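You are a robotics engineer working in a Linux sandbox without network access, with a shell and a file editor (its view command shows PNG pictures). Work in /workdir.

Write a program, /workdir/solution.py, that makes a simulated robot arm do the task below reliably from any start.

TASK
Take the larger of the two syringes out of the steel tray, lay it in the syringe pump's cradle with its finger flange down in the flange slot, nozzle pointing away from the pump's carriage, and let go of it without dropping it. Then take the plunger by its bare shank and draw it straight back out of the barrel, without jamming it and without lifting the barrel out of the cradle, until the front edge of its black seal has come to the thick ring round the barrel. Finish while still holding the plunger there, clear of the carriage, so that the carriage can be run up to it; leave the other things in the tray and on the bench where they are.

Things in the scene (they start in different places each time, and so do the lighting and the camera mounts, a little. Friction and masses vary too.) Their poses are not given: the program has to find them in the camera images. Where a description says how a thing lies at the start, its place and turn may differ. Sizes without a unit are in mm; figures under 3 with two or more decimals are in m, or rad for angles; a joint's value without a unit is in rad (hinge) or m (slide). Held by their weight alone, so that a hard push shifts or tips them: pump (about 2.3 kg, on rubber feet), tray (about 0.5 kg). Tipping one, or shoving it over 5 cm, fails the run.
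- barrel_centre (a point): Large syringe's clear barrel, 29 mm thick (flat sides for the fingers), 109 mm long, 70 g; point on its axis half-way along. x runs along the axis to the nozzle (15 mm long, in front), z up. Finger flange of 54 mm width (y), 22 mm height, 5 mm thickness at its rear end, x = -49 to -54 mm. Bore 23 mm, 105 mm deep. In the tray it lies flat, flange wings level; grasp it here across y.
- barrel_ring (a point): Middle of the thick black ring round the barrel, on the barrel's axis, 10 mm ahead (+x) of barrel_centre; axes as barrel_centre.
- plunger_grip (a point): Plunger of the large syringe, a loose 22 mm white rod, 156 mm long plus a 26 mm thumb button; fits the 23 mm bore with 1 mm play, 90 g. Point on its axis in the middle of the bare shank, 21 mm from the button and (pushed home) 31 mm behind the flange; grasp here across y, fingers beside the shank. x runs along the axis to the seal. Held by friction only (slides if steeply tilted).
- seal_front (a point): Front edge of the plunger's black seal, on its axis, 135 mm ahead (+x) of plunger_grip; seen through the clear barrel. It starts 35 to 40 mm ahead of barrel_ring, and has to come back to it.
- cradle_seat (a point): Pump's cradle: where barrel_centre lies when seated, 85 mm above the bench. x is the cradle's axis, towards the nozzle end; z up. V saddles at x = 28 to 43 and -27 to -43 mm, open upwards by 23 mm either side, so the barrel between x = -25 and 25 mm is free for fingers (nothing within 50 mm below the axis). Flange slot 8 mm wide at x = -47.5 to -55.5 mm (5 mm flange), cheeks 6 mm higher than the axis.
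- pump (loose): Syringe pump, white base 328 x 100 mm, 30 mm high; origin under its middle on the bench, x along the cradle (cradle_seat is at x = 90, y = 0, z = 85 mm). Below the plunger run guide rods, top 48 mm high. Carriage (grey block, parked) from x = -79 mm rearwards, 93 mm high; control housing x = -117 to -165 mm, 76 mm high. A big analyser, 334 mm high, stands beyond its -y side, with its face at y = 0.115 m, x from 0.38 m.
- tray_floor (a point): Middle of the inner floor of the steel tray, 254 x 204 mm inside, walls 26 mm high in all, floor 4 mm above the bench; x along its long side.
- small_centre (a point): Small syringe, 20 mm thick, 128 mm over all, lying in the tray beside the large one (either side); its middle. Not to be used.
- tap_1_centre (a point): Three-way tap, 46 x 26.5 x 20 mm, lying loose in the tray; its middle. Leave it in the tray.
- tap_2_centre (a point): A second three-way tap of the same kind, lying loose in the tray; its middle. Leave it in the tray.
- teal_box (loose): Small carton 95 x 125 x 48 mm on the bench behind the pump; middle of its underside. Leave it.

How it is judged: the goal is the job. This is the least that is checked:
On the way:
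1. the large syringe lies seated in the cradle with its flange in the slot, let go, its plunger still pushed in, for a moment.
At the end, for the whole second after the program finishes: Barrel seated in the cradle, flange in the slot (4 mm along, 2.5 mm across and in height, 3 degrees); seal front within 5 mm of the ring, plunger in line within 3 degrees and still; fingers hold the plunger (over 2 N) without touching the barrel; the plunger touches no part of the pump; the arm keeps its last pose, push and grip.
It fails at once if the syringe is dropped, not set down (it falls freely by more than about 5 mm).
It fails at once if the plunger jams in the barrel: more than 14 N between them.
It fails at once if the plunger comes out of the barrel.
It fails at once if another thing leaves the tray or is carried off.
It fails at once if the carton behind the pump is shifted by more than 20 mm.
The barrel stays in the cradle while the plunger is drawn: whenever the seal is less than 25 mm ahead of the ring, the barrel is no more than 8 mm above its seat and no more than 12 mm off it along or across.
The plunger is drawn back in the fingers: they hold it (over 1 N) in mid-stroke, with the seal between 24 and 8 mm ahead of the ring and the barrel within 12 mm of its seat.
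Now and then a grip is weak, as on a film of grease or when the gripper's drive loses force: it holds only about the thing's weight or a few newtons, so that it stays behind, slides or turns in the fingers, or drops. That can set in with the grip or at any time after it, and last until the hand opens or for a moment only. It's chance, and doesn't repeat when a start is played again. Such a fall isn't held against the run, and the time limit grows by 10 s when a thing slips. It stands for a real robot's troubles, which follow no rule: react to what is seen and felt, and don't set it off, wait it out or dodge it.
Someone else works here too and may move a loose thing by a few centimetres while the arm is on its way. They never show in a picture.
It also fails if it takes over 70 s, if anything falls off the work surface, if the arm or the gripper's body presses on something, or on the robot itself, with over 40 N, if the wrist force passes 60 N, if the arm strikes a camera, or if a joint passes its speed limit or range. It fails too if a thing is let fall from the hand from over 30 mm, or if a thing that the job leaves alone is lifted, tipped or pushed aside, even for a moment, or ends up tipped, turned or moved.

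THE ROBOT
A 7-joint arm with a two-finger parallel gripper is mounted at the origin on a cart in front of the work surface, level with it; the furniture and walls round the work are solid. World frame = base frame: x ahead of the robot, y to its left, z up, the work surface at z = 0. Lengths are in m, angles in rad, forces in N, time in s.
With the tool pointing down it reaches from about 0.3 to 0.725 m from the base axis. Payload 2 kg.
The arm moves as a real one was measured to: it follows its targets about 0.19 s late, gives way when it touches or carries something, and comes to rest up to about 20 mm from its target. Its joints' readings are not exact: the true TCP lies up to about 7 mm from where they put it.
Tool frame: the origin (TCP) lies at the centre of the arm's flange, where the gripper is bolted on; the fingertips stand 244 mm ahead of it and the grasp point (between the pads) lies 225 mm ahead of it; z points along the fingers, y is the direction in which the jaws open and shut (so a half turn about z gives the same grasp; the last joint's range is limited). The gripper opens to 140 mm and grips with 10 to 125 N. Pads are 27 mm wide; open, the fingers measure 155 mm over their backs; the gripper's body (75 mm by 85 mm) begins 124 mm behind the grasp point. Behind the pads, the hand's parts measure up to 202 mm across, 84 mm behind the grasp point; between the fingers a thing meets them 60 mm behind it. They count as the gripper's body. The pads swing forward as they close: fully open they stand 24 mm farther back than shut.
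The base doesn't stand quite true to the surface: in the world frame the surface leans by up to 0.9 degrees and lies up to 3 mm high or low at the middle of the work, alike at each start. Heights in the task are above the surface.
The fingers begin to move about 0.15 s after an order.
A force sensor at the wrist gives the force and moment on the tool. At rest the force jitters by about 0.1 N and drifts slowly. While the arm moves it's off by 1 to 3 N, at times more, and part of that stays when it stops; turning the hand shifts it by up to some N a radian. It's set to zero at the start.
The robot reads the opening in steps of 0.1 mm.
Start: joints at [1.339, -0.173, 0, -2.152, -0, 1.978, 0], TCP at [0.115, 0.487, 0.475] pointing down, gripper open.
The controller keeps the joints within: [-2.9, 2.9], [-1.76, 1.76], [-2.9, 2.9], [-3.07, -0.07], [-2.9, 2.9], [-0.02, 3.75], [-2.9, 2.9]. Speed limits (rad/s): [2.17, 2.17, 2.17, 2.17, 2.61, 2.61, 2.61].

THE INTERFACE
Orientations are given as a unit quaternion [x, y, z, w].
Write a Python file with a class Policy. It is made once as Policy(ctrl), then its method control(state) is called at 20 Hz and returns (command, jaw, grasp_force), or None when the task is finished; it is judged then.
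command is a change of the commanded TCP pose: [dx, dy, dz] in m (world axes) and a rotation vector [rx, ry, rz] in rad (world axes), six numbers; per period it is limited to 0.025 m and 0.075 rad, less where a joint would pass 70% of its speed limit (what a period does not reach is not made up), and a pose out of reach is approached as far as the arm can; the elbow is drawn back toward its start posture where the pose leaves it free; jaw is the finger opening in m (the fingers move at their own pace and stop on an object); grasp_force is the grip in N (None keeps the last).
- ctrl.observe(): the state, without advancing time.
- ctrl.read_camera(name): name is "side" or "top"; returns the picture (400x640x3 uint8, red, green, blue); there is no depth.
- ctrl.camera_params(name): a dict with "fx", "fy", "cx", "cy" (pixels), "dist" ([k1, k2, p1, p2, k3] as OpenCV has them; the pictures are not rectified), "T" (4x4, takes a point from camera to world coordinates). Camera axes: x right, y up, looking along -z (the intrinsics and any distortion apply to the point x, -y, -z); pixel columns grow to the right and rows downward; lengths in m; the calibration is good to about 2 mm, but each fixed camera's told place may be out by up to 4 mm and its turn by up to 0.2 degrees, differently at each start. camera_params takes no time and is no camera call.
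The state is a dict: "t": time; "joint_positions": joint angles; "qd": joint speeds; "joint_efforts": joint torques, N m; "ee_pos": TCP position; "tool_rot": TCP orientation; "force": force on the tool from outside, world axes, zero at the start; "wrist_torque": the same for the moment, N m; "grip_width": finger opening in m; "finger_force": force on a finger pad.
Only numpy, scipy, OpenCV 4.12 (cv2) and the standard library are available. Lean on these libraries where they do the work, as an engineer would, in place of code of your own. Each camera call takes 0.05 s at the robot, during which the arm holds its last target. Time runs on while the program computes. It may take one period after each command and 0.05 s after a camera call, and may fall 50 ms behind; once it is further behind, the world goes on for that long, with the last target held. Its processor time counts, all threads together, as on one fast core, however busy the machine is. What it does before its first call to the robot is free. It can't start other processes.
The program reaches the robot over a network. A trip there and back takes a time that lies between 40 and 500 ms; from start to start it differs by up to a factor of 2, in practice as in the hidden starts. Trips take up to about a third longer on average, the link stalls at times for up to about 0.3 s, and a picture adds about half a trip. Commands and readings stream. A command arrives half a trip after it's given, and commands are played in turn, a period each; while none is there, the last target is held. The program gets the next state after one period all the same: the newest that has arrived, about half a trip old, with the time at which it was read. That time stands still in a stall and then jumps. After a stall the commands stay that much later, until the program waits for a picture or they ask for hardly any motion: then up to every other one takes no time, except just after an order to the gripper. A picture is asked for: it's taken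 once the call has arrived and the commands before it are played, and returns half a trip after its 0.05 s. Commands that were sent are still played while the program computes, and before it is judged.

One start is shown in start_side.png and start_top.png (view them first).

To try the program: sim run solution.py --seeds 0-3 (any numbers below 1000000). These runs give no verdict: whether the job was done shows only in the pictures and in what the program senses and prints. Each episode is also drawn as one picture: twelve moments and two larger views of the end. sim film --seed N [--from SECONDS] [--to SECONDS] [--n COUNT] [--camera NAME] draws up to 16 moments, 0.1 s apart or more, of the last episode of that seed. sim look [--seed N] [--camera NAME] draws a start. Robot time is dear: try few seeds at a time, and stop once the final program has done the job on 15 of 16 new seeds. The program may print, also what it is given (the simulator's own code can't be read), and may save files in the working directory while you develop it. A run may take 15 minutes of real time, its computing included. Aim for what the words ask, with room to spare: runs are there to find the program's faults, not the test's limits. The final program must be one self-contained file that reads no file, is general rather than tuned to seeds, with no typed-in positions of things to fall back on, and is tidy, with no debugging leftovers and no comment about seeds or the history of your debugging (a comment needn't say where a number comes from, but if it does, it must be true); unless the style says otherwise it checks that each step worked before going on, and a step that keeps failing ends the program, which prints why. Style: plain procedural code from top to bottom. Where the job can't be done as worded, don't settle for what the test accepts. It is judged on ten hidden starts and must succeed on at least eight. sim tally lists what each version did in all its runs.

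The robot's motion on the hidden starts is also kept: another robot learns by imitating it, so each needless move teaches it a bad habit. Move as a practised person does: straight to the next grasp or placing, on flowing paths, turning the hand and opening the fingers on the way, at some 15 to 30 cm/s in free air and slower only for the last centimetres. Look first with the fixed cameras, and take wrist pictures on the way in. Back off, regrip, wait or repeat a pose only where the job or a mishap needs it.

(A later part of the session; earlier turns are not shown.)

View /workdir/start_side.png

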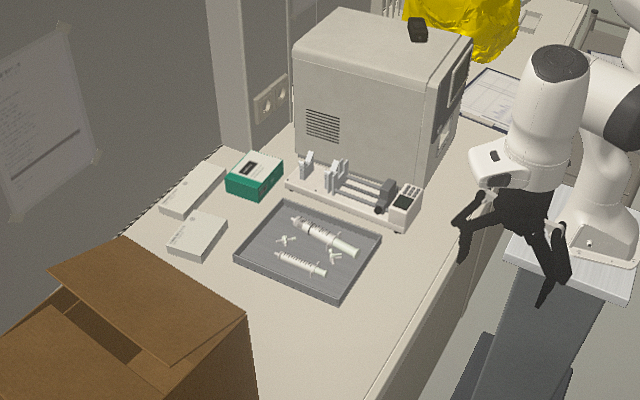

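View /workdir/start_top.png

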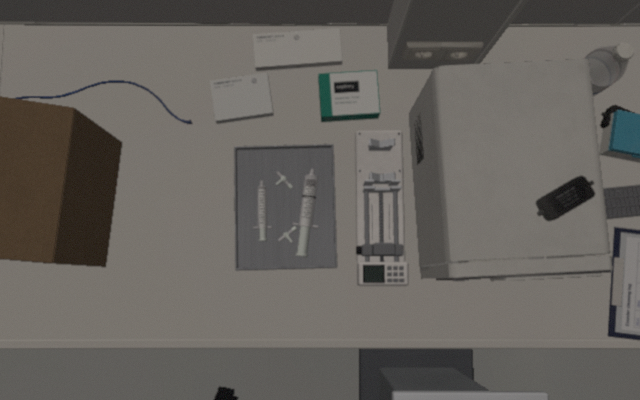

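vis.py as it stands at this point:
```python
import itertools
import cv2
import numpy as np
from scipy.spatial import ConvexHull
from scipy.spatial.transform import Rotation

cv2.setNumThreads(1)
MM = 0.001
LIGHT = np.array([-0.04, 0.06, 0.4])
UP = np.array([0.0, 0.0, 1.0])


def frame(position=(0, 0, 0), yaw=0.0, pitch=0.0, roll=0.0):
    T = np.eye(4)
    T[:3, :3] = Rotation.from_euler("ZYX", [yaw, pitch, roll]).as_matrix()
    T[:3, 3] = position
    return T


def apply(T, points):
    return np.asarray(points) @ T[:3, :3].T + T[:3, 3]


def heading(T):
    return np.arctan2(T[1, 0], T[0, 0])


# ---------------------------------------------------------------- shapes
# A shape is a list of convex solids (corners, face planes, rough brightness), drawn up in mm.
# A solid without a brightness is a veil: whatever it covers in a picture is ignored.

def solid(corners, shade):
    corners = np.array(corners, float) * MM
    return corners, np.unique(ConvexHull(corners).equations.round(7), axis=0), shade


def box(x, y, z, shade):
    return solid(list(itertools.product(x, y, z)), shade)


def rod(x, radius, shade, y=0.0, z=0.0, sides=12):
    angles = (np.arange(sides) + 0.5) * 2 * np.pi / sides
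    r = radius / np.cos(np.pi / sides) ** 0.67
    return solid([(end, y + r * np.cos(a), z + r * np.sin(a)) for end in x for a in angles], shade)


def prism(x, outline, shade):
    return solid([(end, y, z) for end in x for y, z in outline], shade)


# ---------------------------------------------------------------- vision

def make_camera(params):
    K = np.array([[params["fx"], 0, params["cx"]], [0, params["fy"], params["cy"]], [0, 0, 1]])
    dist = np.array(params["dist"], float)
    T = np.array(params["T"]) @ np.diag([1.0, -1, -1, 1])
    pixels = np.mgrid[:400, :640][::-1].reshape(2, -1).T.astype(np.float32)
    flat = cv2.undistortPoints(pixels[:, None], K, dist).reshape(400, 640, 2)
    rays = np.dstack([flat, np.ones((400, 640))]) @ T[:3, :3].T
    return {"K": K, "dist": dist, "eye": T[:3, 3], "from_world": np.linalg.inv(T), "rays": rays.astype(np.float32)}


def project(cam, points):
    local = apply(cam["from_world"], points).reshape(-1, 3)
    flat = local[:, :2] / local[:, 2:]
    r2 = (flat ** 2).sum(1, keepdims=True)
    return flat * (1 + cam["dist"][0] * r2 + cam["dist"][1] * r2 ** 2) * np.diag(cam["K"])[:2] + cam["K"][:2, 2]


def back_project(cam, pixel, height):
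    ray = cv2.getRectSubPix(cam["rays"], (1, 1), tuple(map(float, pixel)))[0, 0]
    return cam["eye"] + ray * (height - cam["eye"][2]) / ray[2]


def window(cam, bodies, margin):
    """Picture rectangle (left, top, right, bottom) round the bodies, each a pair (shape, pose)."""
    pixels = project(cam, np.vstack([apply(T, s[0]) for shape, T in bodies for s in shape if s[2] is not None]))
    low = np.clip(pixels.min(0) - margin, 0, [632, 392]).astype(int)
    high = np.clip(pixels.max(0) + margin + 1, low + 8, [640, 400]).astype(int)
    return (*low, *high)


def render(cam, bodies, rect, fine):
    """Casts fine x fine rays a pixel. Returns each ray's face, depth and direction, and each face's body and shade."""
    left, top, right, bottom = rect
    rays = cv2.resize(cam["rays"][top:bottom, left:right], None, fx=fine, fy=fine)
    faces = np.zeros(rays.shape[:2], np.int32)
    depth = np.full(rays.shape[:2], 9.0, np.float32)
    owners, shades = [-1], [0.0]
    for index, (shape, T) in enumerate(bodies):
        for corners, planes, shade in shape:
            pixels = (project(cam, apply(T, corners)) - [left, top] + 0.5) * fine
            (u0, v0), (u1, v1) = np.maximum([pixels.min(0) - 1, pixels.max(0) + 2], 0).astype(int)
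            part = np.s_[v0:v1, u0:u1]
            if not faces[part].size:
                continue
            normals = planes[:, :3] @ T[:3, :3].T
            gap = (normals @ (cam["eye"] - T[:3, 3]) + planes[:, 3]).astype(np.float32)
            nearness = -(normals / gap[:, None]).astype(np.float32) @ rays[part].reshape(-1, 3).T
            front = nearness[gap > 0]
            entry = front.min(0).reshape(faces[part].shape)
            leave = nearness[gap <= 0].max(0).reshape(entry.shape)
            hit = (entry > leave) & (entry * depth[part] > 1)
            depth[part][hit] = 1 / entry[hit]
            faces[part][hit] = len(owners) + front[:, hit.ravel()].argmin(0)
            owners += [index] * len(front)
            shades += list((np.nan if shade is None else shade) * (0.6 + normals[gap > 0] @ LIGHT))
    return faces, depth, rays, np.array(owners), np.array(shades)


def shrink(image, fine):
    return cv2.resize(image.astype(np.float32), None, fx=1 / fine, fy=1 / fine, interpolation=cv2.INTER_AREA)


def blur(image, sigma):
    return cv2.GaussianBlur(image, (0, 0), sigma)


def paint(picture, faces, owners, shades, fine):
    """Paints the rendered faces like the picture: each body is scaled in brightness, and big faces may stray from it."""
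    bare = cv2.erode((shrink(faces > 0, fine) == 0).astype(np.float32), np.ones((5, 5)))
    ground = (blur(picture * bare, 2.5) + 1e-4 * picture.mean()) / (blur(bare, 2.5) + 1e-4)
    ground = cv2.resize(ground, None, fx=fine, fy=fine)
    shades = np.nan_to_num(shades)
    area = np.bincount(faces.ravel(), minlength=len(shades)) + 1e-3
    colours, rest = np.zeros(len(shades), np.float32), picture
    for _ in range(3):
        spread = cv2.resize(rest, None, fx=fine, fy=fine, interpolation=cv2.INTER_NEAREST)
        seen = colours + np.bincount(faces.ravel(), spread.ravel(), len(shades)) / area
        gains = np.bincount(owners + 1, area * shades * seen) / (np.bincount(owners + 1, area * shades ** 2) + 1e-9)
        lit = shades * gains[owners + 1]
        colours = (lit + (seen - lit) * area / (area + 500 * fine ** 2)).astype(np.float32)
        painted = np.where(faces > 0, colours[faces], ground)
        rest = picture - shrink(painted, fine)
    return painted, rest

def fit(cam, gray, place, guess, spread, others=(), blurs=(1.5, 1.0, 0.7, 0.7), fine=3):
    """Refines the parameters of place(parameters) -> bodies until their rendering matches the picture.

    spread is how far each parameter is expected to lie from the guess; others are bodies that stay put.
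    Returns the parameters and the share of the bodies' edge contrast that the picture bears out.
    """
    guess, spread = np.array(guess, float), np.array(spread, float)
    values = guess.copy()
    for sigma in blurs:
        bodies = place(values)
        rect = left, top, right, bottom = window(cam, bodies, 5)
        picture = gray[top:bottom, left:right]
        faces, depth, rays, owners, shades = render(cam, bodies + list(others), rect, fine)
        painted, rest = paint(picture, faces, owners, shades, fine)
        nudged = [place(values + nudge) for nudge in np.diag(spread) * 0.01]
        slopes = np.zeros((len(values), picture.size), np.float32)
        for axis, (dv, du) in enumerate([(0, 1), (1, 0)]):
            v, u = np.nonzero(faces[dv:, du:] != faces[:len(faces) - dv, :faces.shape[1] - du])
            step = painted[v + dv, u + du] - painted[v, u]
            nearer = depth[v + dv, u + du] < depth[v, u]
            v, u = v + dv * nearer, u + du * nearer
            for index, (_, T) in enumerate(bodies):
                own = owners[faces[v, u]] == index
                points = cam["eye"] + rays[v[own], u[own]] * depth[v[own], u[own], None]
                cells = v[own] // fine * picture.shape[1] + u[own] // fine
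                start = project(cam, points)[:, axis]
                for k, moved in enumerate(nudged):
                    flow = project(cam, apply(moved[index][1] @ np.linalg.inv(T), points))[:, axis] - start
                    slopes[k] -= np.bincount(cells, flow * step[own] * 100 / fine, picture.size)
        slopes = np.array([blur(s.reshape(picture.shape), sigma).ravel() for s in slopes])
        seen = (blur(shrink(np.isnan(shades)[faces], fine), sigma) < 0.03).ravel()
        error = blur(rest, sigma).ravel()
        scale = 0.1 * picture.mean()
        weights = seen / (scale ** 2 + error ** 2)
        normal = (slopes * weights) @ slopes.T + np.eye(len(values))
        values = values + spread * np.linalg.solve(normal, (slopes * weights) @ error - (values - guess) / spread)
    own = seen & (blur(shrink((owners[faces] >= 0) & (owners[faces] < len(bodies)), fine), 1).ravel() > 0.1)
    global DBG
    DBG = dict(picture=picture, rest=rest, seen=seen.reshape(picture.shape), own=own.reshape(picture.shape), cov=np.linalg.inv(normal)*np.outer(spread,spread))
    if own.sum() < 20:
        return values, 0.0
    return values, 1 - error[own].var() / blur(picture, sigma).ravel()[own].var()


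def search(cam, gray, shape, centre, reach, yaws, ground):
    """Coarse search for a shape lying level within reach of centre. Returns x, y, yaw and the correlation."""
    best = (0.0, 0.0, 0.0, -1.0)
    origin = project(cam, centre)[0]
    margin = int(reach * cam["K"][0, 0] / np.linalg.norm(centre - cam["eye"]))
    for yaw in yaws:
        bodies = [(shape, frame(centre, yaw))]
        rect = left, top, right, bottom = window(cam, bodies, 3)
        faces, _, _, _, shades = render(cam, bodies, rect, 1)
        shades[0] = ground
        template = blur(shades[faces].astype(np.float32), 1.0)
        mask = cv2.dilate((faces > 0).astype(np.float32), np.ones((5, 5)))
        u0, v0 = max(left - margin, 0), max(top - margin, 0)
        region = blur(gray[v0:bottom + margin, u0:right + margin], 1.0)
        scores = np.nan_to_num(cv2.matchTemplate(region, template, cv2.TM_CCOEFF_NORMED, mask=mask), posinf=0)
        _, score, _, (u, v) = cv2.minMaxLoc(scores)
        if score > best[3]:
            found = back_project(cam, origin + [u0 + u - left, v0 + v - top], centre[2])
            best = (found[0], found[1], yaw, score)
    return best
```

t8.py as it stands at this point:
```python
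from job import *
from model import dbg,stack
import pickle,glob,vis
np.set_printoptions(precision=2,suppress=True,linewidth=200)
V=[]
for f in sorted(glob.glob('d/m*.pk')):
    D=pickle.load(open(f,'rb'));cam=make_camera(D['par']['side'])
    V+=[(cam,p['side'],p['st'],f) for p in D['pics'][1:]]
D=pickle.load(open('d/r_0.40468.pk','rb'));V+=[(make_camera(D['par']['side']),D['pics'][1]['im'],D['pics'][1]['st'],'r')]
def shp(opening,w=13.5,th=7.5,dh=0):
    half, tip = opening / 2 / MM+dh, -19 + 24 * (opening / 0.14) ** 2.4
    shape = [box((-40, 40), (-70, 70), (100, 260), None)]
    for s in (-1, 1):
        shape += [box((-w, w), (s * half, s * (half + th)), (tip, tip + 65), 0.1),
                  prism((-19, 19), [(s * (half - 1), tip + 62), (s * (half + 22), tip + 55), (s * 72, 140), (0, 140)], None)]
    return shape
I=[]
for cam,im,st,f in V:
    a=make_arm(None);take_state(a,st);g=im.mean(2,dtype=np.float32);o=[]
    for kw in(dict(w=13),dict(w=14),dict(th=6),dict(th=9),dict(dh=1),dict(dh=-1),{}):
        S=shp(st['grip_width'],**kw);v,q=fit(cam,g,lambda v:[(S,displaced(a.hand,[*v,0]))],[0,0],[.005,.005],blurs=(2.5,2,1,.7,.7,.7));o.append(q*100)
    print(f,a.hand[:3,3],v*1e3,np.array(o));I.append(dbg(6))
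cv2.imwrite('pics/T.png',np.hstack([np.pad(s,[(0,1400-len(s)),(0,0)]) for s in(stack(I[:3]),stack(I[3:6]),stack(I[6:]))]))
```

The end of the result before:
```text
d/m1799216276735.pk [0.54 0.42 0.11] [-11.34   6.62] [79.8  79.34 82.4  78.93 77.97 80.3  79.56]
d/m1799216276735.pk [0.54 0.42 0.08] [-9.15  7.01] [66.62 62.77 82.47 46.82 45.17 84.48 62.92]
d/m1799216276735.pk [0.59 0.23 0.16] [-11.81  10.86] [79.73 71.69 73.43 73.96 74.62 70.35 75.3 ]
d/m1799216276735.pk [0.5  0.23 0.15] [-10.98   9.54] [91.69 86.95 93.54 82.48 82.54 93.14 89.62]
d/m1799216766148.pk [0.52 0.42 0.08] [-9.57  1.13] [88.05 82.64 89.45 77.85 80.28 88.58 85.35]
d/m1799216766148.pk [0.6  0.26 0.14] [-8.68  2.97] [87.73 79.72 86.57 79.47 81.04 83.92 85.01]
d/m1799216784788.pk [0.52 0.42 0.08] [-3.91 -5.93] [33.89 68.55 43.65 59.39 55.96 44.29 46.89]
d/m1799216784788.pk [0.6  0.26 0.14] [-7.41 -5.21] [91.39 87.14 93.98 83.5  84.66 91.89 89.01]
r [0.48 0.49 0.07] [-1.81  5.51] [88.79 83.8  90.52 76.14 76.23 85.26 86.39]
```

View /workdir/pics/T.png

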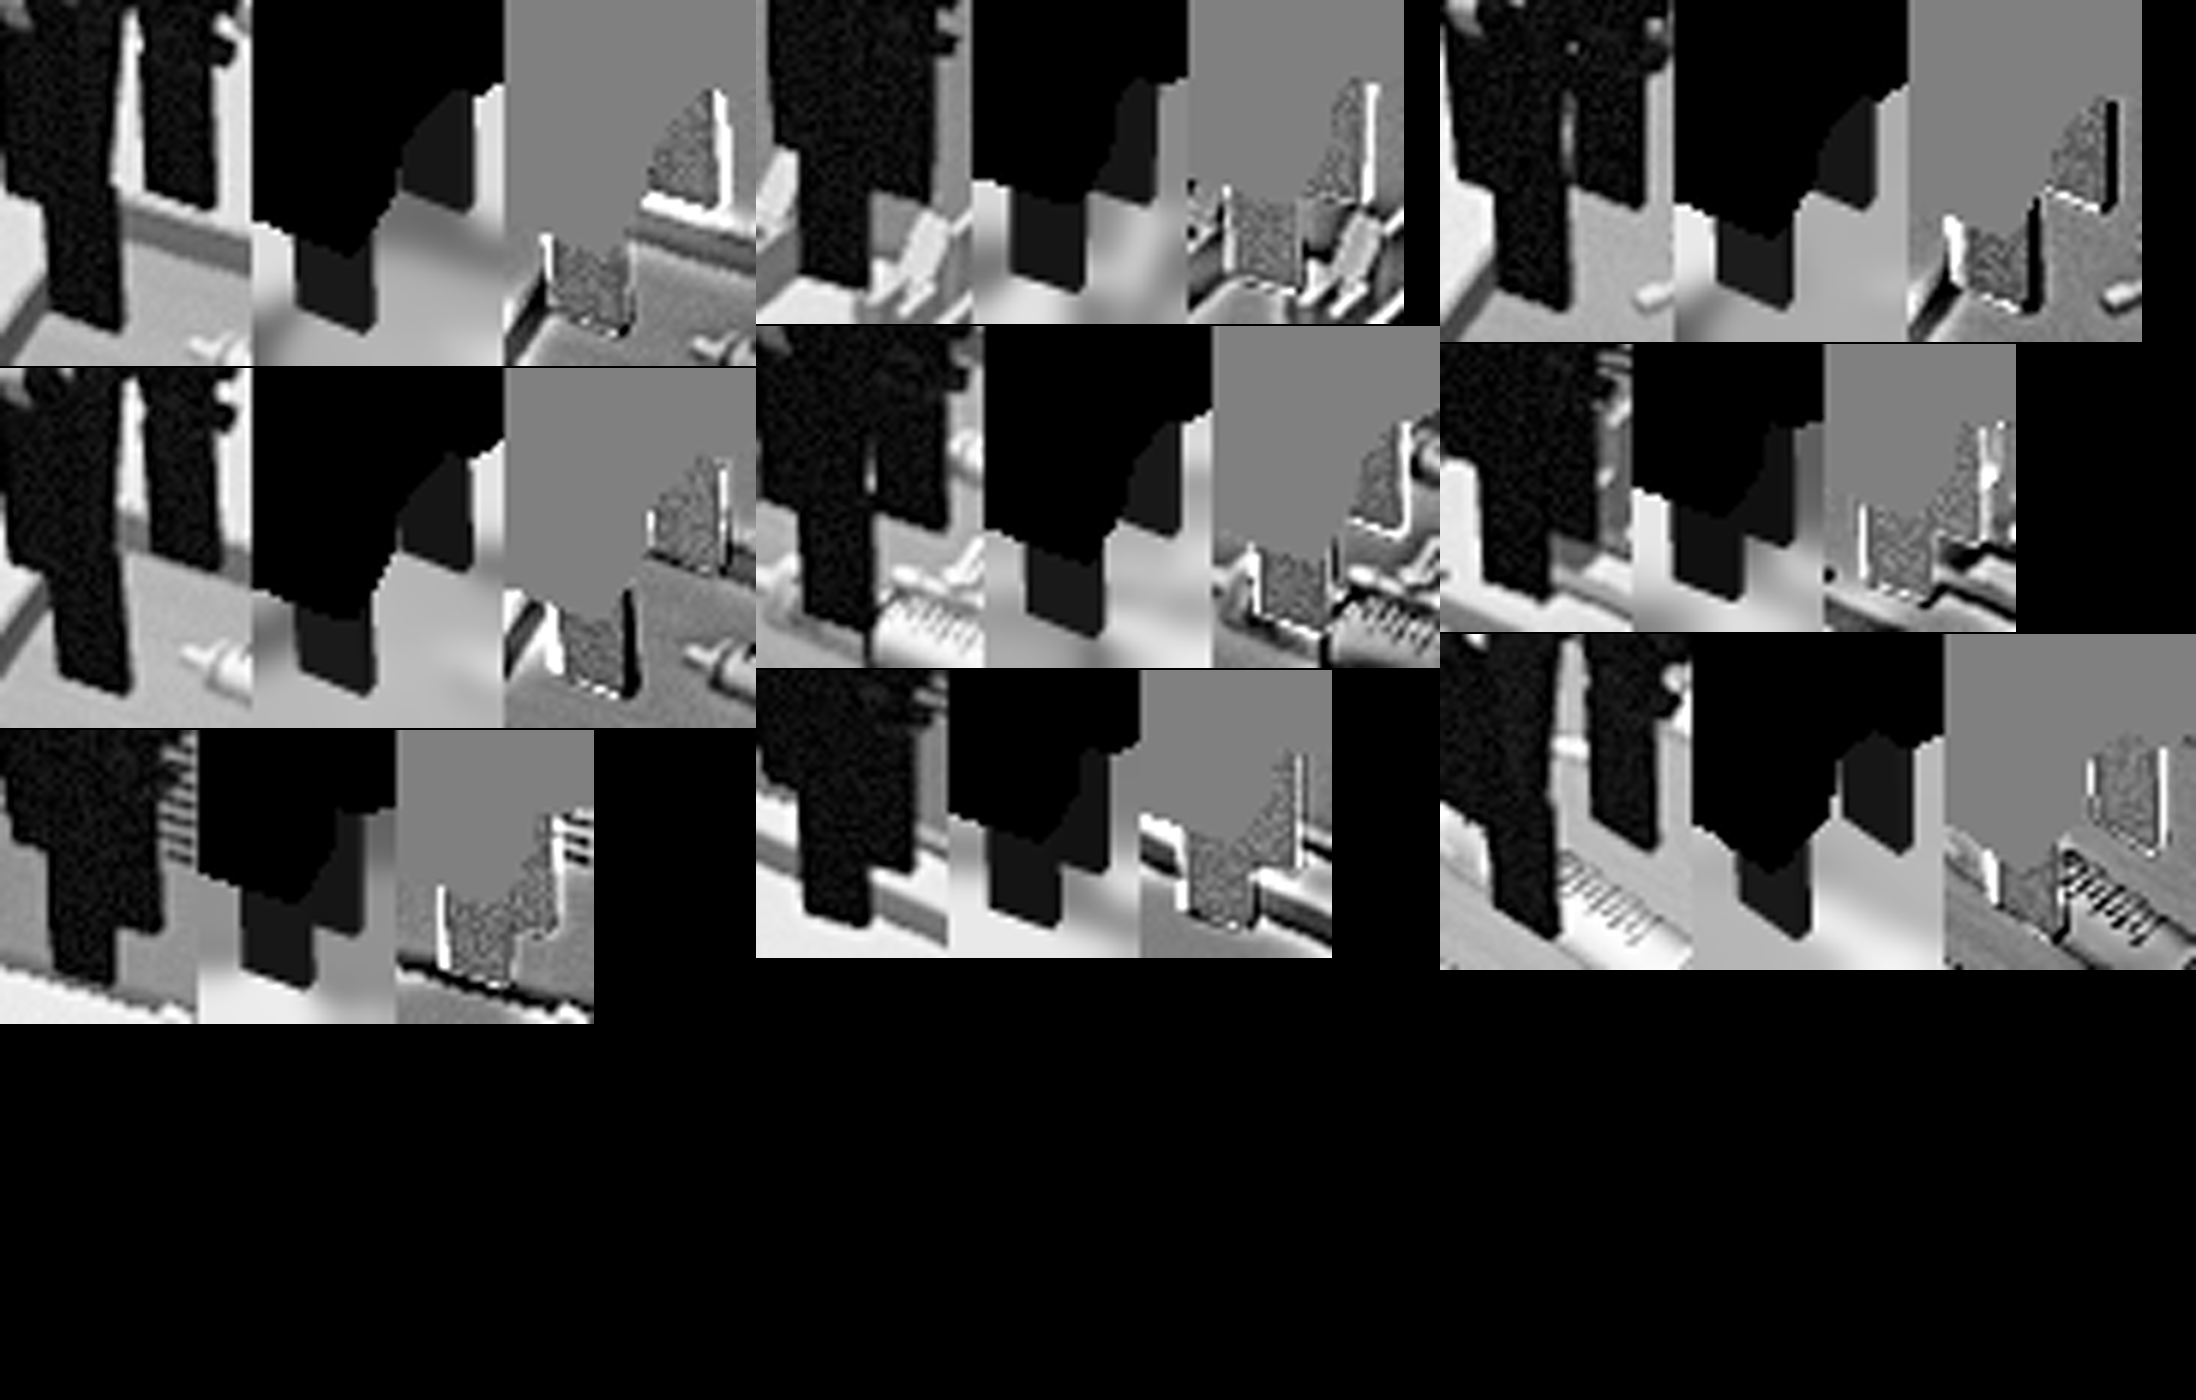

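```bash
cd /workdir; python3 - <<'E'
s=open('vis.py').read()
s=s.replace("others=(), blurs=(1.5, 1.0, 0.7, 0.7), fine=3)","others=(), sigma=1.5, fine=3)")
s=s.replace("    for sigma in blurs:\n","    for _ in range(12):\n")
s=s.replace("""        scale = 0.1 * picture.mean()
""","""        edges = seen * (slopes ** 2).sum(0)
        scale = max(0.1 * picture.mean(), np.sqrt(edges @ error ** 2 / (edges.sum() + 1e-9)))
""")
s=s.replace("""        values = values + spread * np.linalg.solve(normal, (slopes * weights) @ error - (values - guess) / spread)
""","""        change = np.linalg.solve(normal, (slopes * weights) @ error - (values - guess) / spread)
        values = values + spread * change
        travel = max(np.abs(project(cam, apply(new, shape[0][0])) - project(cam, apply(old, shape[0][0]))).max()
                     for (shape, old), (_, new) in zip(bodies, place(values)))
        if sigma <= 0.7 and travel < 0.1:
            break
        if travel < 0.3 * sigma:
            sigma = max(0.7, sigma / 2.5)
""")
s=s.replace("DBG = dict(","DBG = dict(it=_,")
open('vis.py','w').write(s)
s=open('t8.py').read()
s=s.replace("blurs=(2.5,2,1,.7,.7,.7)","sigma=3").replace("dict(w=13),dict(w=14),dict(th=6),dict(th=9),dict(dh=1),dict(dh=-1),{}","dict(w=13),dict(w=14),dict(th=2.5),dict(th=5.5),dict(dh=.7),dict(dh=-.7),{}").replace("th=7.5","th=4").replace("np.array(o));","np.array(o),vis.DBG['it']);")
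open('t8.py','w').write(s)
E
python3 t8.py
```

```text
d/m1799216276735.pk [0.54 0.42 0.11] [-12.78   9.77] [71.95 76.84 61.41 80.72 79.63 65.62 76.11] [(array([[-0.04, -0.07,  0.1 ],
       [-0.04, -0.07,  0.26],
       [-0.04,  0.07,  0.1 ],
       [-0.04,  0.07,  0.26],
       [ 0.04, -0.07,  0.1 ],
       [ 0.04, -0.07,  0.26],
       [ 0.04,  0.07,  0.1 ],
       [ 0.04,  0.07,  0.26]]), array([[-1.  , -0.  , -0.  , -0.04],
       [ 0.  , -1.  ,  0.  , -0.07],
       [-0.  , -0.  , -1.  ,  0.1 ],
       [-0.  , -0.  ,  1.  , -0.26],
       [ 0.  ,  1.  , -0.  , -0.07],
       [ 1.  , -0.  , -0.  , -0.04]]), None), (array([[-0.01, -0.03, -0.02],
       [-0.01, -0.03,  0.05],
       [-0.01, -0.03, -0.02],
       [-0.01, -0.03,  0.05],
       [ 0.01, -0.03, -0.02],
       [ 0.01, -0.03,  0.05],
       [ 0.01, -0.03, -0.02],
       [ 0.01, -0.03,  0.05]]), array([[-1.  ,  0.  , -0.  , -0.01],
       [-0.  , -1.  ,  0.  , -0.03],
       [ 0.  ,  0.  , -1.  , -0.02],
       [ 0.  ,  0.  ,  1.  , -0.05],
       [-0.  ,  1.  , -0.  ,  0.03],
       [ 1.  ,  0.  ,  0.  , -0.01]]), 0.1), (array([[-0.02, -0.03,  0.05],
       [-0.02, -0.05,  0.04],
       [-0.02, -0.07,  0.14],
       [-0.02,  0.  ,  0.14],
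       [ 0.02, -0.03,  0.05],
       [ 0.02, -0.05,  0.04],
       [ 0.02, -0.07,  0.14],
       [ 0.02,  0.  ,  0.14]]), array([[-1.  , -0.  ,  0.  , -0.02],
       [-0.  , -0.98, -0.19, -0.04],
       [-0.  , -0.  ,  1.  , -0.14],
       [ 0.  ,  0.29, -0.96,  0.05],
       [-0.  ,  0.96, -0.3 ,  0.04],
       [ 1.  ,  0.  , -0.  , -0.02]]), None), (array([[-0.01,  0.03, -0.02],
       [-0.01,  0.03,  0.05],
       [-0.01,  0.03, -0.02],
       [-0.01,  0.03,  0.05],
       [ 0.01,  0.03, -0.02],
       [ 0.01,  0.03,  0.05],
       [ 0.01,  0.03, -0.02],
       [ 0.01,  0.03,  0.05]]), array([[-1.  , -0.  , -0.  , -0.01],
       [ 0.  , -1.  ,  0.  ,  0.03],
       [-0.  , -0.  , -1.  , -0.02],
       [-0.  , -0.  ,  1.  , -0.05],
       [ 0.  ,  1.  , -0.  , -0.03],
       [ 1.  , -0.  , -0.  , -0.01]]), 0.1), (array([[-0.02,  0.03,  0.05],
       [-0.02,  0.05,  0.04],
       [-0.02,  0.07,  0.14],
       [-0.02,  0.  ,  0.14],
       [ 0.02,  0.03,  0.05],
       [ 0.02,  0.05,  0.04],
       [ 0.02,  0.07,  0.14],
       [ 0.02,  0.  ,  0.14]]), array([[-1.  ,  0.  , -0.  , -0.02],
       [ 0.  , -0.96, -0.3 ,  0.04],
       [-0.  , -0.29, -0.96,  0.05],
       [ 0.  ,  0.  ,  1.  , -0.14],
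       [ 0.  ,  0.98, -0.19, -0.04],
       [ 1.  , -0.  ,  0.  , -0.02]]), None)]
d/m1799216276735.pk [0.54 0.42 0.08] [-12.72   8.96] [90.04 90.5  86.42 89.15 89.64 89.86 91.43] [(array([[-0.04, -0.07,  0.1 ],
       [-0.04, -0.07,  0.26],
       [-0.04,  0.07,  0.1 ],
       [-0.04,  0.07,  0.26],
       [ 0.04, -0.07,  0.1 ],
       [ 0.04, -0.07,  0.26],
       [ 0.04,  0.07,  0.1 ],
       [ 0.04,  0.07,  0.26]]), array([[-1.  , -0.  , -0.  , -0.04],
       [ 0.  , -1.  ,  0.  , -0.07],
       [-0.  , -0.  , -1.  ,  0.1 ],
       [-0.  , -0.  ,  1.  , -0.26],
       [ 0.  ,  1.  , -0.  , -0.07],
       [ 1.  , -0.  , -0.  , -0.04]]), None), (array([[-0.01, -0.03, -0.02],
       [-0.01, -0.03,  0.05],
       [-0.01, -0.03, -0.02],
       [-0.01, -0.03,  0.05],
       [ 0.01, -0.03, -0.02],
       [ 0.01, -0.03,  0.05],
       [ 0.01, -0.03, -0.02],
       [ 0.01, -0.03,  0.05]]), array([[-1.  ,  0.  , -0.  , -0.01],
       [-0.  , -1.  ,  0.  , -0.03],
       [ 0.  ,  0.  , -1.  , -0.02],
       [ 0.  ,  0.  ,  1.  , -0.05],
       [-0.  ,  1.  , -0.  ,  0.03],
       [ 1.  ,  0.  ,  0.  , -0.01]]), 0.1), (array([[-0.02, -0.03,  0.05],
       [-0.02, -0.05,  0.04],
       [-0.02, -0.07,  0.14],
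       [-0.02,  0.  ,  0.14],
       [ 0.02, -0.03,  0.05],
       [ 0.02, -0.05,  0.04],
       [ 0.02, -0.07,  0.14],
       [ 0.02,  0.  ,  0.14]]), array([[-1.  , -0.  ,  0.  , -0.02],
       [-0.  , -0.98, -0.19, -0.04],
       [-0.  , -0.  ,  1.  , -0.14],
       [ 0.  ,  0.29, -0.96,  0.05],
       [-0.  ,  0.96, -0.3 ,  0.04],
       [ 1.  ,  0.  , -0.  , -0.02]]), None), (array([[-0.01,  0.03, -0.02],
       [-0.01,  0.03,  0.05],
       [-0.01,  0.03, -0.02],
       [-0.01,  0.03,  0.05],
       [ 0.01,  0.03, -0.02],
       [ 0.01,  0.03,  0.05],
       [ 0.01,  0.03, -0.02],
       [ 0.01,  0.03,  0.05]]), array([[-1.  , -0.  , -0.  , -0.01],
       [ 0.  , -1.  ,  0.  ,  0.03],
       [-0.  , -0.  , -1.  , -0.02],
       [-0.  , -0.  ,  1.  , -0.05],
       [ 0.  ,  1.  , -0.  , -0.03],
       [ 1.  , -0.  , -0.  , -0.01]]), 0.1), (array([[-0.02,  0.03,  0.05],
       [-0.02,  0.05,  0.04],
       [-0.02,  0.07,  0.14],
       [-0.02,  0.  ,  0.14],
       [ 0.02,  0.03,  0.05],
       [ 0.02,  0.05,  0.04],
       [ 0.02,  0.07,  0.14],
       [ 0.02,  0.  ,  0.14]]), array([[-1.  ,  0.  , -0.  , -0.02],
       [ 0.  , -0.96, -0.3 ,  0.04],
       [-0.  , -0.29, -0.96,  0.05],
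       [ 0.  ,  0.  ,  1.  , -0.14],
       [ 0.  ,  0.98, -0.19, -0.04],
       [ 1.  , -0.  ,  0.  , -0.02]]), None)]
d/m1799216276735.pk [0.59 0.23 0.16] [-14.6   15.62] [82.38 81.78 77.4  85.83 86.39 77.61 82.55] [(array([[-0.04, -0.07,  0.1 ],
       [-0.04, -0.07,  0.26],
       [-0.04,  0.07,  0.1 ],
       [-0.04,  0.07,  0.26],
       [ 0.04, -0.07,  0.1 ],
       [ 0.04, -0.07,  0.26],
       [ 0.04,  0.07,  0.1 ],
       [ 0.04,  0.07,  0.26]]), array([[-1.  , -0.  , -0.  , -0.04],
       [ 0.  , -1.  ,  0.  , -0.07],
       [-0.  , -0.  , -1.  ,  0.1 ],
       [-0.  , -0.  ,  1.  , -0.26],
       [ 0.  ,  1.  , -0.  , -0.07],
       [ 1.  , -0.  , -0.  , -0.04]]), None), (array([[-0.01, -0.01, -0.02],
       [-0.01, -0.01,  0.05],
       [-0.01, -0.02, -0.02],
       [-0.01, -0.02,  0.05],
       [ 0.01, -0.01, -0.02],
       [ 0.01, -0.01,  0.05],
       [ 0.01, -0.02, -0.02],
       [ 0.01, -0.02,  0.05]]), array([[-1.  ,  0.  , -0.  , -0.01],
       [-0.  , -1.  ,  0.  , -0.02],
       [ 0.  ,  0.  , -1.  , -0.02],
       [ 0.  ,  0.  ,  1.  , -0.05],
       [-0.  ,  1.  , -0.  ,  0.01],
       [ 1.  ,  0.  ,  0.  , -0.01]]), 0.1), (array([[-0.02, -0.01,  0.04],
       [-0.02, -0.04,  0.04],
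       [-0.02, -0.07,  0.14],
       [-0.02,  0.  ,  0.14],
       [ 0.02, -0.01,  0.04],
       [ 0.02, -0.04,  0.04],
       [ 0.02, -0.07,  0.14],
       [ 0.02,  0.  ,  0.14]]), array([[-1.  , -0.  ,  0.  , -0.02],
       [-0.  , -0.95, -0.32, -0.02],
       [-0.  , -0.  ,  1.  , -0.14],
       [ 0.  ,  0.29, -0.96,  0.05],
       [-0.  ,  0.99, -0.14,  0.02],
       [ 1.  ,  0.  , -0.  , -0.02]]), None), (array([[-0.01,  0.01, -0.02],
       [-0.01,  0.01,  0.05],
       [-0.01,  0.02, -0.02],
       [-0.01,  0.02,  0.05],
       [ 0.01,  0.01, -0.02],
       [ 0.01,  0.01,  0.05],
       [ 0.01,  0.02, -0.02],
       [ 0.01,  0.02,  0.05]]), array([[-1.  , -0.  , -0.  , -0.01],
       [ 0.  , -1.  ,  0.  ,  0.01],
       [-0.  , -0.  , -1.  , -0.02],
       [-0.  , -0.  ,  1.  , -0.05],
       [ 0.  ,  1.  , -0.  , -0.02],
       [ 1.  , -0.  , -0.  , -0.01]]), 0.1), (array([[-0.02,  0.01,  0.04],
       [-0.02,  0.04,  0.04],
       [-0.02,  0.07,  0.14],
       [-0.02,  0.  ,  0.14],
       [ 0.02,  0.01,  0.04],
       [ 0.02,  0.04,  0.04],
       [ 0.02,  0.07,  0.14],
       [ 0.02,  0.  ,  0.14]]), array([[-1.  ,  0.  , -0.  , -0.02],
       [ 0.  , -0.99, -0.14,  0.02],
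       [-0.  , -0.29, -0.96,  0.05],
       [ 0.  ,  0.  ,  1.  , -0.14],
       [ 0.  ,  0.95, -0.32, -0.02],
       [ 1.  , -0.  ,  0.  , -0.02]]), None)]
d/m1799216276735.pk [0.5  0.23 0.15] [-11.3   11.85] [90.45 93.12 85.31 93.97 93.35 88.09 92.56] [(array([[-0.04, -0.07,  0.1 ],
       [-0.04, -0.07,  0.26],
       [-0.04,  0.07,  0.1 ],
       [-0.04,  0.07,  0.26],
       [ 0.04, -0.07,  0.1 ],
       [ 0.04, -0.07,  0.26],
       [ 0.04,  0.07,  0.1 ],
       [ 0.04,  0.07,  0.26]]), array([[-1.  , -0.  , -0.  , -0.04],
       [ 0.  , -1.  ,  0.  , -0.07],
       [-0.  , -0.  , -1.  ,  0.1 ],
       [-0.  , -0.  ,  1.  , -0.26],
       [ 0.  ,  1.  , -0.  , -0.07],
       [ 1.  , -0.  , -0.  , -0.04]]), None), (array([[-0.01, -0.03, -0.02],
       [-0.01, -0.03,  0.05],
       [-0.01, -0.03, -0.02],
       [-0.01, -0.03,  0.05],
       [ 0.01, -0.03, -0.02],
       [ 0.01, -0.03,  0.05],
       [ 0.01, -0.03, -0.02],
       [ 0.01, -0.03,  0.05]]), array([[-1.  ,  0.  , -0.  , -0.01],
       [-0.  , -1.  ,  0.  , -0.03],
       [ 0.  ,  0.  , -1.  , -0.02],
       [ 0.  ,  0.  ,  1.  , -0.05],
       [-0.  ,  1.  , -0.  ,  0.03],
       [ 1.  ,  0.  ,  0.  , -0.01]]), 0.1), (array([[-0.02, -0.02,  0.05],
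       [-0.02, -0.05,  0.04],
       [-0.02, -0.07,  0.14],
       [-0.02,  0.  ,  0.14],
       [ 0.02, -0.02,  0.05],
       [ 0.02, -0.05,  0.04],
       [ 0.02, -0.07,  0.14],
       [ 0.02,  0.  ,  0.14]]), array([[-1.  , -0.  ,  0.  , -0.02],
       [-0.  , -0.97, -0.24, -0.04],
       [-0.  , -0.  ,  1.  , -0.14],
       [ 0.  ,  0.29, -0.96,  0.05],
       [-0.  ,  0.97, -0.25,  0.03],
       [ 1.  ,  0.  , -0.  , -0.02]]), None), (array([[-0.01,  0.03, -0.02],
       [-0.01,  0.03,  0.05],
       [-0.01,  0.03, -0.02],
       [-0.01,  0.03,  0.05],
       [ 0.01,  0.03, -0.02],
       [ 0.01,  0.03,  0.05],
       [ 0.01,  0.03, -0.02],
       [ 0.01,  0.03,  0.05]]), array([[-1.  , -0.  , -0.  , -0.01],
       [ 0.  , -1.  ,  0.  ,  0.03],
       [-0.  , -0.  , -1.  , -0.02],
       [-0.  , -0.  ,  1.  , -0.05],
       [ 0.  ,  1.  , -0.  , -0.03],
       [ 1.  , -0.  , -0.  , -0.01]]), 0.1), (array([[-0.02,  0.02,  0.05],
       [-0.02,  0.05,  0.04],
       [-0.02,  0.07,  0.14],
       [-0.02,  0.  ,  0.14],
       [ 0.02,  0.02,  0.05],
       [ 0.02,  0.05,  0.04],
       [ 0.02,  0.07,  0.14],
       [ 0.02,  0.  ,  0.14]]), array([[-1.  ,  0.  , -0.  , -0.02],
       [ 0.  , -0.97, -0.25,  0.03],
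       [-0.  , -0.29, -0.96,  0.05],
       [ 0.  ,  0.  ,  1.  , -0.14],
       [ 0.  ,  0.97, -0.24, -0.04],
       [ 1.  , -0.  ,  0.  , -0.02]]), None)]
d/m1799216766148.pk [0.52 0.42 0.08] [-10.2    2.87] [83.21 89.77 76.98 90.63 91.82 82.55 87.21] [(array([[-0.04, -0.07,  0.1 ],
       [-0.04, -0.07,  0.26],
       [-0.04,  0.07,  0.1 ],
       [-0.04,  0.07,  0.26],
       [ 0.04, -0.07,  0.1 ],
       [ 0.04, -0.07,  0.26],
       [ 0.04,  0.07,  0.1 ],
       [ 0.04,  0.07,  0.26]]), array([[-1.  , -0.  , -0.  , -0.04],
       [ 0.  , -1.  ,  0.  , -0.07],
       [-0.  , -0.  , -1.  ,  0.1 ],
       [-0.  , -0.  ,  1.  , -0.26],
       [ 0.  ,  1.  , -0.  , -0.07],
       [ 1.  , -0.  , -0.  , -0.04]]), None), (array([[-0.01, -0.02, -0.02],
       [-0.01, -0.02,  0.05],
       [-0.01, -0.03, -0.02],
       [-0.01, -0.03,  0.05],
       [ 0.01, -0.02, -0.02],
       [ 0.01, -0.02,  0.05],
       [ 0.01, -0.03, -0.02],
       [ 0.01, -0.03,  0.05]]), array([[-1.  ,  0.  , -0.  , -0.01],
       [-0.  , -1.  ,  0.  , -0.03],
       [ 0.  ,  0.  , -1.  , -0.02],
       [ 0.  ,  0.  ,  1.  , -0.05],
       [-0.  ,  1.  , -0.  ,  0.02],
       [ 1.  ,  0.  ,  0.  , -0.01]]), 0.1), (array([[-0.02, -0.02,  0.04],
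       [-0.02, -0.05,  0.04],
       [-0.02, -0.07,  0.14],
       [-0.02,  0.  ,  0.14],
       [ 0.02, -0.02,  0.04],
       [ 0.02, -0.05,  0.04],
       [ 0.02, -0.07,  0.14],
       [ 0.02,  0.  ,  0.14]]), array([[-1.  , -0.  ,  0.  , -0.02],
       [-0.  , -0.97, -0.25, -0.04],
       [-0.  , -0.  ,  1.  , -0.14],
       [ 0.  ,  0.29, -0.96,  0.05],
       [-0.  ,  0.97, -0.23,  0.03],
       [ 1.  ,  0.  , -0.  , -0.02]]), None), (array([[-0.01,  0.02, -0.02],
       [-0.01,  0.02,  0.05],
       [-0.01,  0.03, -0.02],
       [-0.01,  0.03,  0.05],
       [ 0.01,  0.02, -0.02],
       [ 0.01,  0.02,  0.05],
       [ 0.01,  0.03, -0.02],
       [ 0.01,  0.03,  0.05]]), array([[-1.  , -0.  , -0.  , -0.01],
       [ 0.  , -1.  ,  0.  ,  0.02],
       [-0.  , -0.  , -1.  , -0.02],
       [-0.  , -0.  ,  1.  , -0.05],
       [ 0.  ,  1.  , -0.  , -0.03],
       [ 1.  , -0.  , -0.  , -0.01]]), 0.1), (array([[-0.02,  0.02,  0.04],
       [-0.02,  0.05,  0.04],
       [-0.02,  0.07,  0.14],
       [-0.02,  0.  ,  0.14],
       [ 0.02,  0.02,  0.04],
       [ 0.02,  0.05,  0.04],
       [ 0.02,  0.07,  0.14],
       [ 0.02,  0.  ,  0.14]]), array([[-1.  ,  0.  , -0.  , -0.02],
       [ 0.  , -0.97, -0.23,  0.03],
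       [-0.  , -0.29, -0.96,  0.05],
       [ 0.  ,  0.  ,  1.  , -0.14],
       [ 0.  ,  0.97, -0.25, -0.04],
       [ 1.  , -0.  ,  0.  , -0.02]]), None)]
d/m1799216766148.pk [0.6  0.26 0.14] [-10.95   6.12] [77.34 81.27 67.78 86.44 86.89 72.92 80.25] [(array([[-0.04, -0.07,  0.1 ],
       [-0.04, -0.07,  0.26],
       [-0.04,  0.07,  0.1 ],
       [-0.04,  0.07,  0.26],
       [ 0.04, -0.07,  0.1 ],
       [ 0.04, -0.07,  0.26],
       [ 0.04,  0.07,  0.1 ],
       [ 0.04,  0.07,  0.26]]), array([[-1.  , -0.  , -0.  , -0.04],
       [ 0.  , -1.  ,  0.  , -0.07],
       [-0.  , -0.  , -1.  ,  0.1 ],
       [-0.  , -0.  ,  1.  , -0.26],
       [ 0.  ,  1.  , -0.  , -0.07],
       [ 1.  , -0.  , -0.  , -0.04]]), None), (array([[-0.01, -0.01, -0.02],
       [-0.01, -0.01,  0.05],
       [-0.01, -0.02, -0.02],
       [-0.01, -0.02,  0.05],
       [ 0.01, -0.01, -0.02],
       [ 0.01, -0.01,  0.05],
       [ 0.01, -0.02, -0.02],
       [ 0.01, -0.02,  0.05]]), array([[-1.  ,  0.  , -0.  , -0.01],
       [-0.  , -1.  ,  0.  , -0.02],
       [ 0.  ,  0.  , -1.  , -0.02],
       [ 0.  ,  0.  ,  1.  , -0.05],
       [-0.  ,  1.  , -0.  ,  0.01],
       [ 1.  ,  0.  ,  0.  , -0.01]]), 0.1), (array([[-0.02, -0.01,  0.04],
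       [-0.02, -0.04,  0.04],
       [-0.02, -0.07,  0.14],
       [-0.02,  0.  ,  0.14],
       [ 0.02, -0.01,  0.04],
       [ 0.02, -0.04,  0.04],
       [ 0.02, -0.07,  0.14],
       [ 0.02,  0.  ,  0.14]]), array([[-1.  , -0.  ,  0.  , -0.02],
       [-0.  , -0.95, -0.32, -0.02],
       [-0.  , -0.  ,  1.  , -0.14],
       [ 0.  ,  0.29, -0.96,  0.05],
       [-0.  ,  0.99, -0.14,  0.02],
       [ 1.  ,  0.  , -0.  , -0.02]]), None), (array([[-0.01,  0.01, -0.02],
       [-0.01,  0.01,  0.05],
       [-0.01,  0.02, -0.02],
       [-0.01,  0.02,  0.05],
       [ 0.01,  0.01, -0.02],
       [ 0.01,  0.01,  0.05],
       [ 0.01,  0.02, -0.02],
       [ 0.01,  0.02,  0.05]]), array([[-1.  , -0.  , -0.  , -0.01],
       [ 0.  , -1.  ,  0.  ,  0.01],
       [-0.  , -0.  , -1.  , -0.02],
       [-0.  , -0.  ,  1.  , -0.05],
       [ 0.  ,  1.  , -0.  , -0.02],
       [ 1.  , -0.  , -0.  , -0.01]]), 0.1), (array([[-0.02,  0.01,  0.04],
       [-0.02,  0.04,  0.04],
       [-0.02,  0.07,  0.14],
       [-0.02,  0.  ,  0.14],
       [ 0.02,  0.01,  0.04],
       [ 0.02,  0.04,  0.04],
       [ 0.02,  0.07,  0.14],
       [ 0.02,  0.  ,  0.14]]), array([[-1.  ,  0.  , -0.  , -0.02],
       [ 0.  , -0.99, -0.14,  0.02],
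       [-0.  , -0.29, -0.96,  0.05],
       [ 0.  ,  0.  ,  1.  , -0.14],
       [ 0.  ,  0.95, -0.32, -0.02],
       [ 1.  , -0.  ,  0.  , -0.02]]), None)]
d/m1799216784788.pk [0.52 0.42 0.08] [-7.88 -3.76] [80.93 85.93 71.34 89.64 89.48 73.5  85.2 ] [(array([[-0.04, -0.07,  0.1 ],
       [-0.04, -0.07,  0.26],
       [-0.04,  0.07,  0.1 ],
       [-0.04,  0.07,  0.26],
       [ 0.04, -0.07,  0.1 ],
       [ 0.04, -0.07,  0.26],
       [ 0.04,  0.07,  0.1 ],
       [ 0.04,  0.07,  0.26]]), array([[-1.  , -0.  , -0.  , -0.04],
       [ 0.  , -1.  ,  0.  , -0.07],
       [-0.  , -0.  , -1.  ,  0.1 ],
       [-0.  , -0.  ,  1.  , -0.26],
       [ 0.  ,  1.  , -0.  , -0.07],
       [ 1.  , -0.  , -0.  , -0.04]]), None), (array([[-0.01, -0.02, -0.02],
       [-0.01, -0.02,  0.05],
       [-0.01, -0.03, -0.02],
       [-0.01, -0.03,  0.05],
       [ 0.01, -0.02, -0.02],
       [ 0.01, -0.02,  0.05],
       [ 0.01, -0.03, -0.02],
       [ 0.01, -0.03,  0.05]]), array([[-1.  ,  0.  , -0.  , -0.01],
       [-0.  , -1.  ,  0.  , -0.03],
       [ 0.  ,  0.  , -1.  , -0.02],
       [ 0.  ,  0.  ,  1.  , -0.05],
       [-0.  ,  1.  , -0.  ,  0.02],
       [ 1.  ,  0.  ,  0.  , -0.01]]), 0.1), (array([[-0.02, -0.02,  0.04],
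       [-0.02, -0.05,  0.04],
       [-0.02, -0.07,  0.14],
       [-0.02,  0.  ,  0.14],
       [ 0.02, -0.02,  0.04],
       [ 0.02, -0.05,  0.04],
       [ 0.02, -0.07,  0.14],
       [ 0.02,  0.  ,  0.14]]), array([[-1.  , -0.  ,  0.  , -0.02],
       [-0.  , -0.97, -0.25, -0.04],
       [-0.  , -0.  ,  1.  , -0.14],
       [ 0.  ,  0.29, -0.96,  0.05],
       [-0.  ,  0.97, -0.23,  0.03],
       [ 1.  ,  0.  , -0.  , -0.02]]), None), (array([[-0.01,  0.02, -0.02],
       [-0.01,  0.02,  0.05],
       [-0.01,  0.03, -0.02],
       [-0.01,  0.03,  0.05],
       [ 0.01,  0.02, -0.02],
       [ 0.01,  0.02,  0.05],
       [ 0.01,  0.03, -0.02],
       [ 0.01,  0.03,  0.05]]), array([[-1.  , -0.  , -0.  , -0.01],
       [ 0.  , -1.  ,  0.  ,  0.02],
       [-0.  , -0.  , -1.  , -0.02],
       [-0.  , -0.  ,  1.  , -0.05],
       [ 0.  ,  1.  , -0.  , -0.03],
       [ 1.  , -0.  , -0.  , -0.01]]), 0.1), (array([[-0.02,  0.02,  0.04],
       [-0.02,  0.05,  0.04],
       [-0.02,  0.07,  0.14],
       [-0.02,  0.  ,  0.14],
       [ 0.02,  0.02,  0.04],
       [ 0.02,  0.05,  0.04],
       [ 0.02,  0.07,  0.14],
       [ 0.02,  0.  ,  0.14]]), array([[-1.  ,  0.  , -0.  , -0.02],
       [ 0.  , -0.97, -0.23,  0.03],
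       [-0.  , -0.29, -0.96,  0.05],
       [ 0.  ,  0.  ,  1.  , -0.14],
       [ 0.  ,  0.97, -0.25, -0.04],
       [ 1.  , -0.  ,  0.  , -0.02]]), None)]
d/m1799216784788.pk [0.6  0.26 0.14] [-8.41 -2.08] [84.72 93.52 84.03 93.06 91.96 89.65 92.13] [(array([[-0.04, -0.07,  0.1 ],
       [-0.04, -0.07,  0.26],
       [-0.04,  0.07,  0.1 ],
       [-0.04,  0.07,  0.26],
       [ 0.04, -0.07,  0.1 ],
       [ 0.04, -0.07,  0.26],
       [ 0.04,  0.07,  0.1 ],
       [ 0.04,  0.07,  0.26]]), array([[-1.  , -0.  , -0.  , -0.04],
       [ 0.  , -1.  ,  0.  , -0.07],
       [-0.  , -0.  , -1.  ,  0.1 ],
       [-0.  , -0.  ,  1.  , -0.26],
       [ 0.  ,  1.  , -0.  , -0.07],
       [ 1.  , -0.  , -0.  , -0.04]]), None), (array([[-0.01, -0.01, -0.02],
       [-0.01, -0.01,  0.05],
       [-0.01, -0.02, -0.02],
       [-0.01, -0.02,  0.05],
       [ 0.01, -0.01, -0.02],
       [ 0.01, -0.01,  0.05],
       [ 0.01, -0.02, -0.02],
       [ 0.01, -0.02,  0.05]]), array([[-1.  ,  0.  , -0.  , -0.01],
       [-0.  , -1.  ,  0.  , -0.02],
       [ 0.  ,  0.  , -1.  , -0.02],
       [ 0.  ,  0.  ,  1.  , -0.05],
       [-0.  ,  1.  , -0.  ,  0.01],
       [ 1.  ,  0.  ,  0.  , -0.01]]), 0.1), (array([[-0.02, -0.01,  0.04],
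       [-0.02, -0.04,  0.04],
       [-0.02, -0.07,  0.14],
       [-0.02,  0.  ,  0.14],
       [ 0.02, -0.01,  0.04],
       [ 0.02, -0.04,  0.04],
       [ 0.02, -0.07,  0.14],
       [ 0.02,  0.  ,  0.14]]), array([[-1.  , -0.  ,  0.  , -0.02],
       [-0.  , -0.95, -0.32, -0.02],
       [-0.  , -0.  ,  1.  , -0.14],
       [ 0.  ,  0.29, -0.96,  0.05],
       [-0.  ,  0.99, -0.14,  0.02],
       [ 1.  ,  0.  , -0.  , -0.02]]), None), (array([[-0.01,  0.01, -0.02],
       [-0.01,  0.01,  0.05],
       [-0.01,  0.02, -0.02],
       [-0.01,  0.02,  0.05],
       [ 0.01,  0.01, -0.02],
       [ 0.01,  0.01,  0.05],
       [ 0.01,  0.02, -0.02],
       [ 0.01,  0.02,  0.05]]), array([[-1.  , -0.  , -0.  , -0.01],
       [ 0.  , -1.  ,  0.  ,  0.01],
       [-0.  , -0.  , -1.  , -0.02],
       [-0.  , -0.  ,  1.  , -0.05],
       [ 0.  ,  1.  , -0.  , -0.02],
       [ 1.  , -0.  , -0.  , -0.01]]), 0.1), (array([[-0.02,  0.01,  0.04],
       [-0.02,  0.04,  0.04],
       [-0.02,  0.07,  0.14],
       [-0.02,  0.  ,  0.14],
       [ 0.02,  0.01,  0.04],
       [ 0.02,  0.04,  0.04],
       [ 0.02,  0.07,  0.14],
       [ 0.02,  0.  ,  0.14]]), array([[-1.  ,  0.  , -0.  , -0.02],
       [ 0.  , -0.99, -0.14,  0.02],
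       [-0.  , -0.29, -0.96,  0.05],
       [ 0.  ,  0.  ,  1.  , -0.14],
       [ 0.  ,  0.95, -0.32, -0.02],
       [ 1.  , -0.  ,  0.  , -0.02]]), None)]
r [0.48 0.49 0.07] [-2.91  6.51] [78.47 84.15 64.62 91.98 91.65 71.21 81.68] [(array([[-0.04, -0.07,  0.1 ],
       [-0.04, -0.07,  0.26],
       [-0.04,  0.07,  0.1 ],
       [-0.04,  0.07,  0.26],
       [ 0.04, -0.07,  0.1 ],
       [ 0.04, -0.07,  0.26],
       [ 0.04,  0.07,  0.1 ],
       [ 0.04,  0.07,  0.26]]), array([[-1.  , -0.  , -0.  , -0.04],
       [ 0.  , -1.  ,  0.  , -0.07],
       [-0.  , -0.  , -1.  ,  0.1 ],
       [-0.  , -0.  ,  1.  , -0.26],
       [ 0.  ,  1.  , -0.  , -0.07],
       [ 1.  , -0.  , -0.  , -0.04]]), None), (array([[-0.01, -0.02, -0.02],
       [-0.01, -0.02,  0.05],
       [-0.01, -0.03, -0.02],
       [-0.01, -0.03,  0.05],
       [ 0.01, -0.02, -0.02],
       [ 0.01, -0.02,  0.05],
       [ 0.01, -0.03, -0.02],
       [ 0.01, -0.03,  0.05]]), array([[-1.  ,  0.  , -0.  , -0.01],
       [-0.  , -1.  ,  0.  , -0.03],
       [ 0.  ,  0.  , -1.  , -0.02],
       [ 0.  ,  0.  ,  1.  , -0.05],
       [-0.  ,  1.  , -0.  ,  0.02],
       [ 1.  ,  0.  ,  0.  , -0.01]]), 0.1), (array([[-0.02, -0.02,  0.04],
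       [-0.02, -0.04,  0.04],
       [-0.02, -0.07,  0.14],
       [-0.02,  0.  ,  0.14],
       [ 0.02, -0.02,  0.04],
       [ 0.02, -0.04,  0.04],
       [ 0.02, -0.07,  0.14],
       [ 0.02,  0.  ,  0.14]]), array([[-1.  , -0.  ,  0.  , -0.02],
       [-0.  , -0.96, -0.27, -0.03],
       [-0.  , -0.  ,  1.  , -0.14],
       [ 0.  ,  0.29, -0.96,  0.05],
       [-0.  ,  0.98, -0.21,  0.03],
       [ 1.  ,  0.  , -0.  , -0.02]]), None), (array([[-0.01,  0.02, -0.02],
       [-0.01,  0.02,  0.05],
       [-0.01,  0.03, -0.02],
       [-0.01,  0.03,  0.05],
       [ 0.01,  0.02, -0.02],
       [ 0.01,  0.02,  0.05],
       [ 0.01,  0.03, -0.02],
       [ 0.01,  0.03,  0.05]]), array([[-1.  , -0.  , -0.  , -0.01],
       [ 0.  , -1.  ,  0.  ,  0.02],
       [-0.  , -0.  , -1.  , -0.02],
       [-0.  , -0.  ,  1.  , -0.05],
       [ 0.  ,  1.  , -0.  , -0.03],
       [ 1.  , -0.  , -0.  , -0.01]]), 0.1), (array([[-0.02,  0.02,  0.04],
       [-0.02,  0.04,  0.04],
       [-0.02,  0.07,  0.14],
       [-0.02,  0.  ,  0.14],
       [ 0.02,  0.02,  0.04],
       [ 0.02,  0.04,  0.04],
       [ 0.02,  0.07,  0.14],
       [ 0.02,  0.  ,  0.14]]), array([[-1.  ,  0.  , -0.  , -0.02],
       [ 0.  , -0.98, -0.21,  0.03],
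       [-0.  , -0.29, -0.96,  0.05],
       [ 0.  ,  0.  ,  1.  , -0.14],
       [ 0.  ,  0.96, -0.27, -0.03],
       [ 1.  , -0.  ,  0.  , -0.02]]), None)]
```

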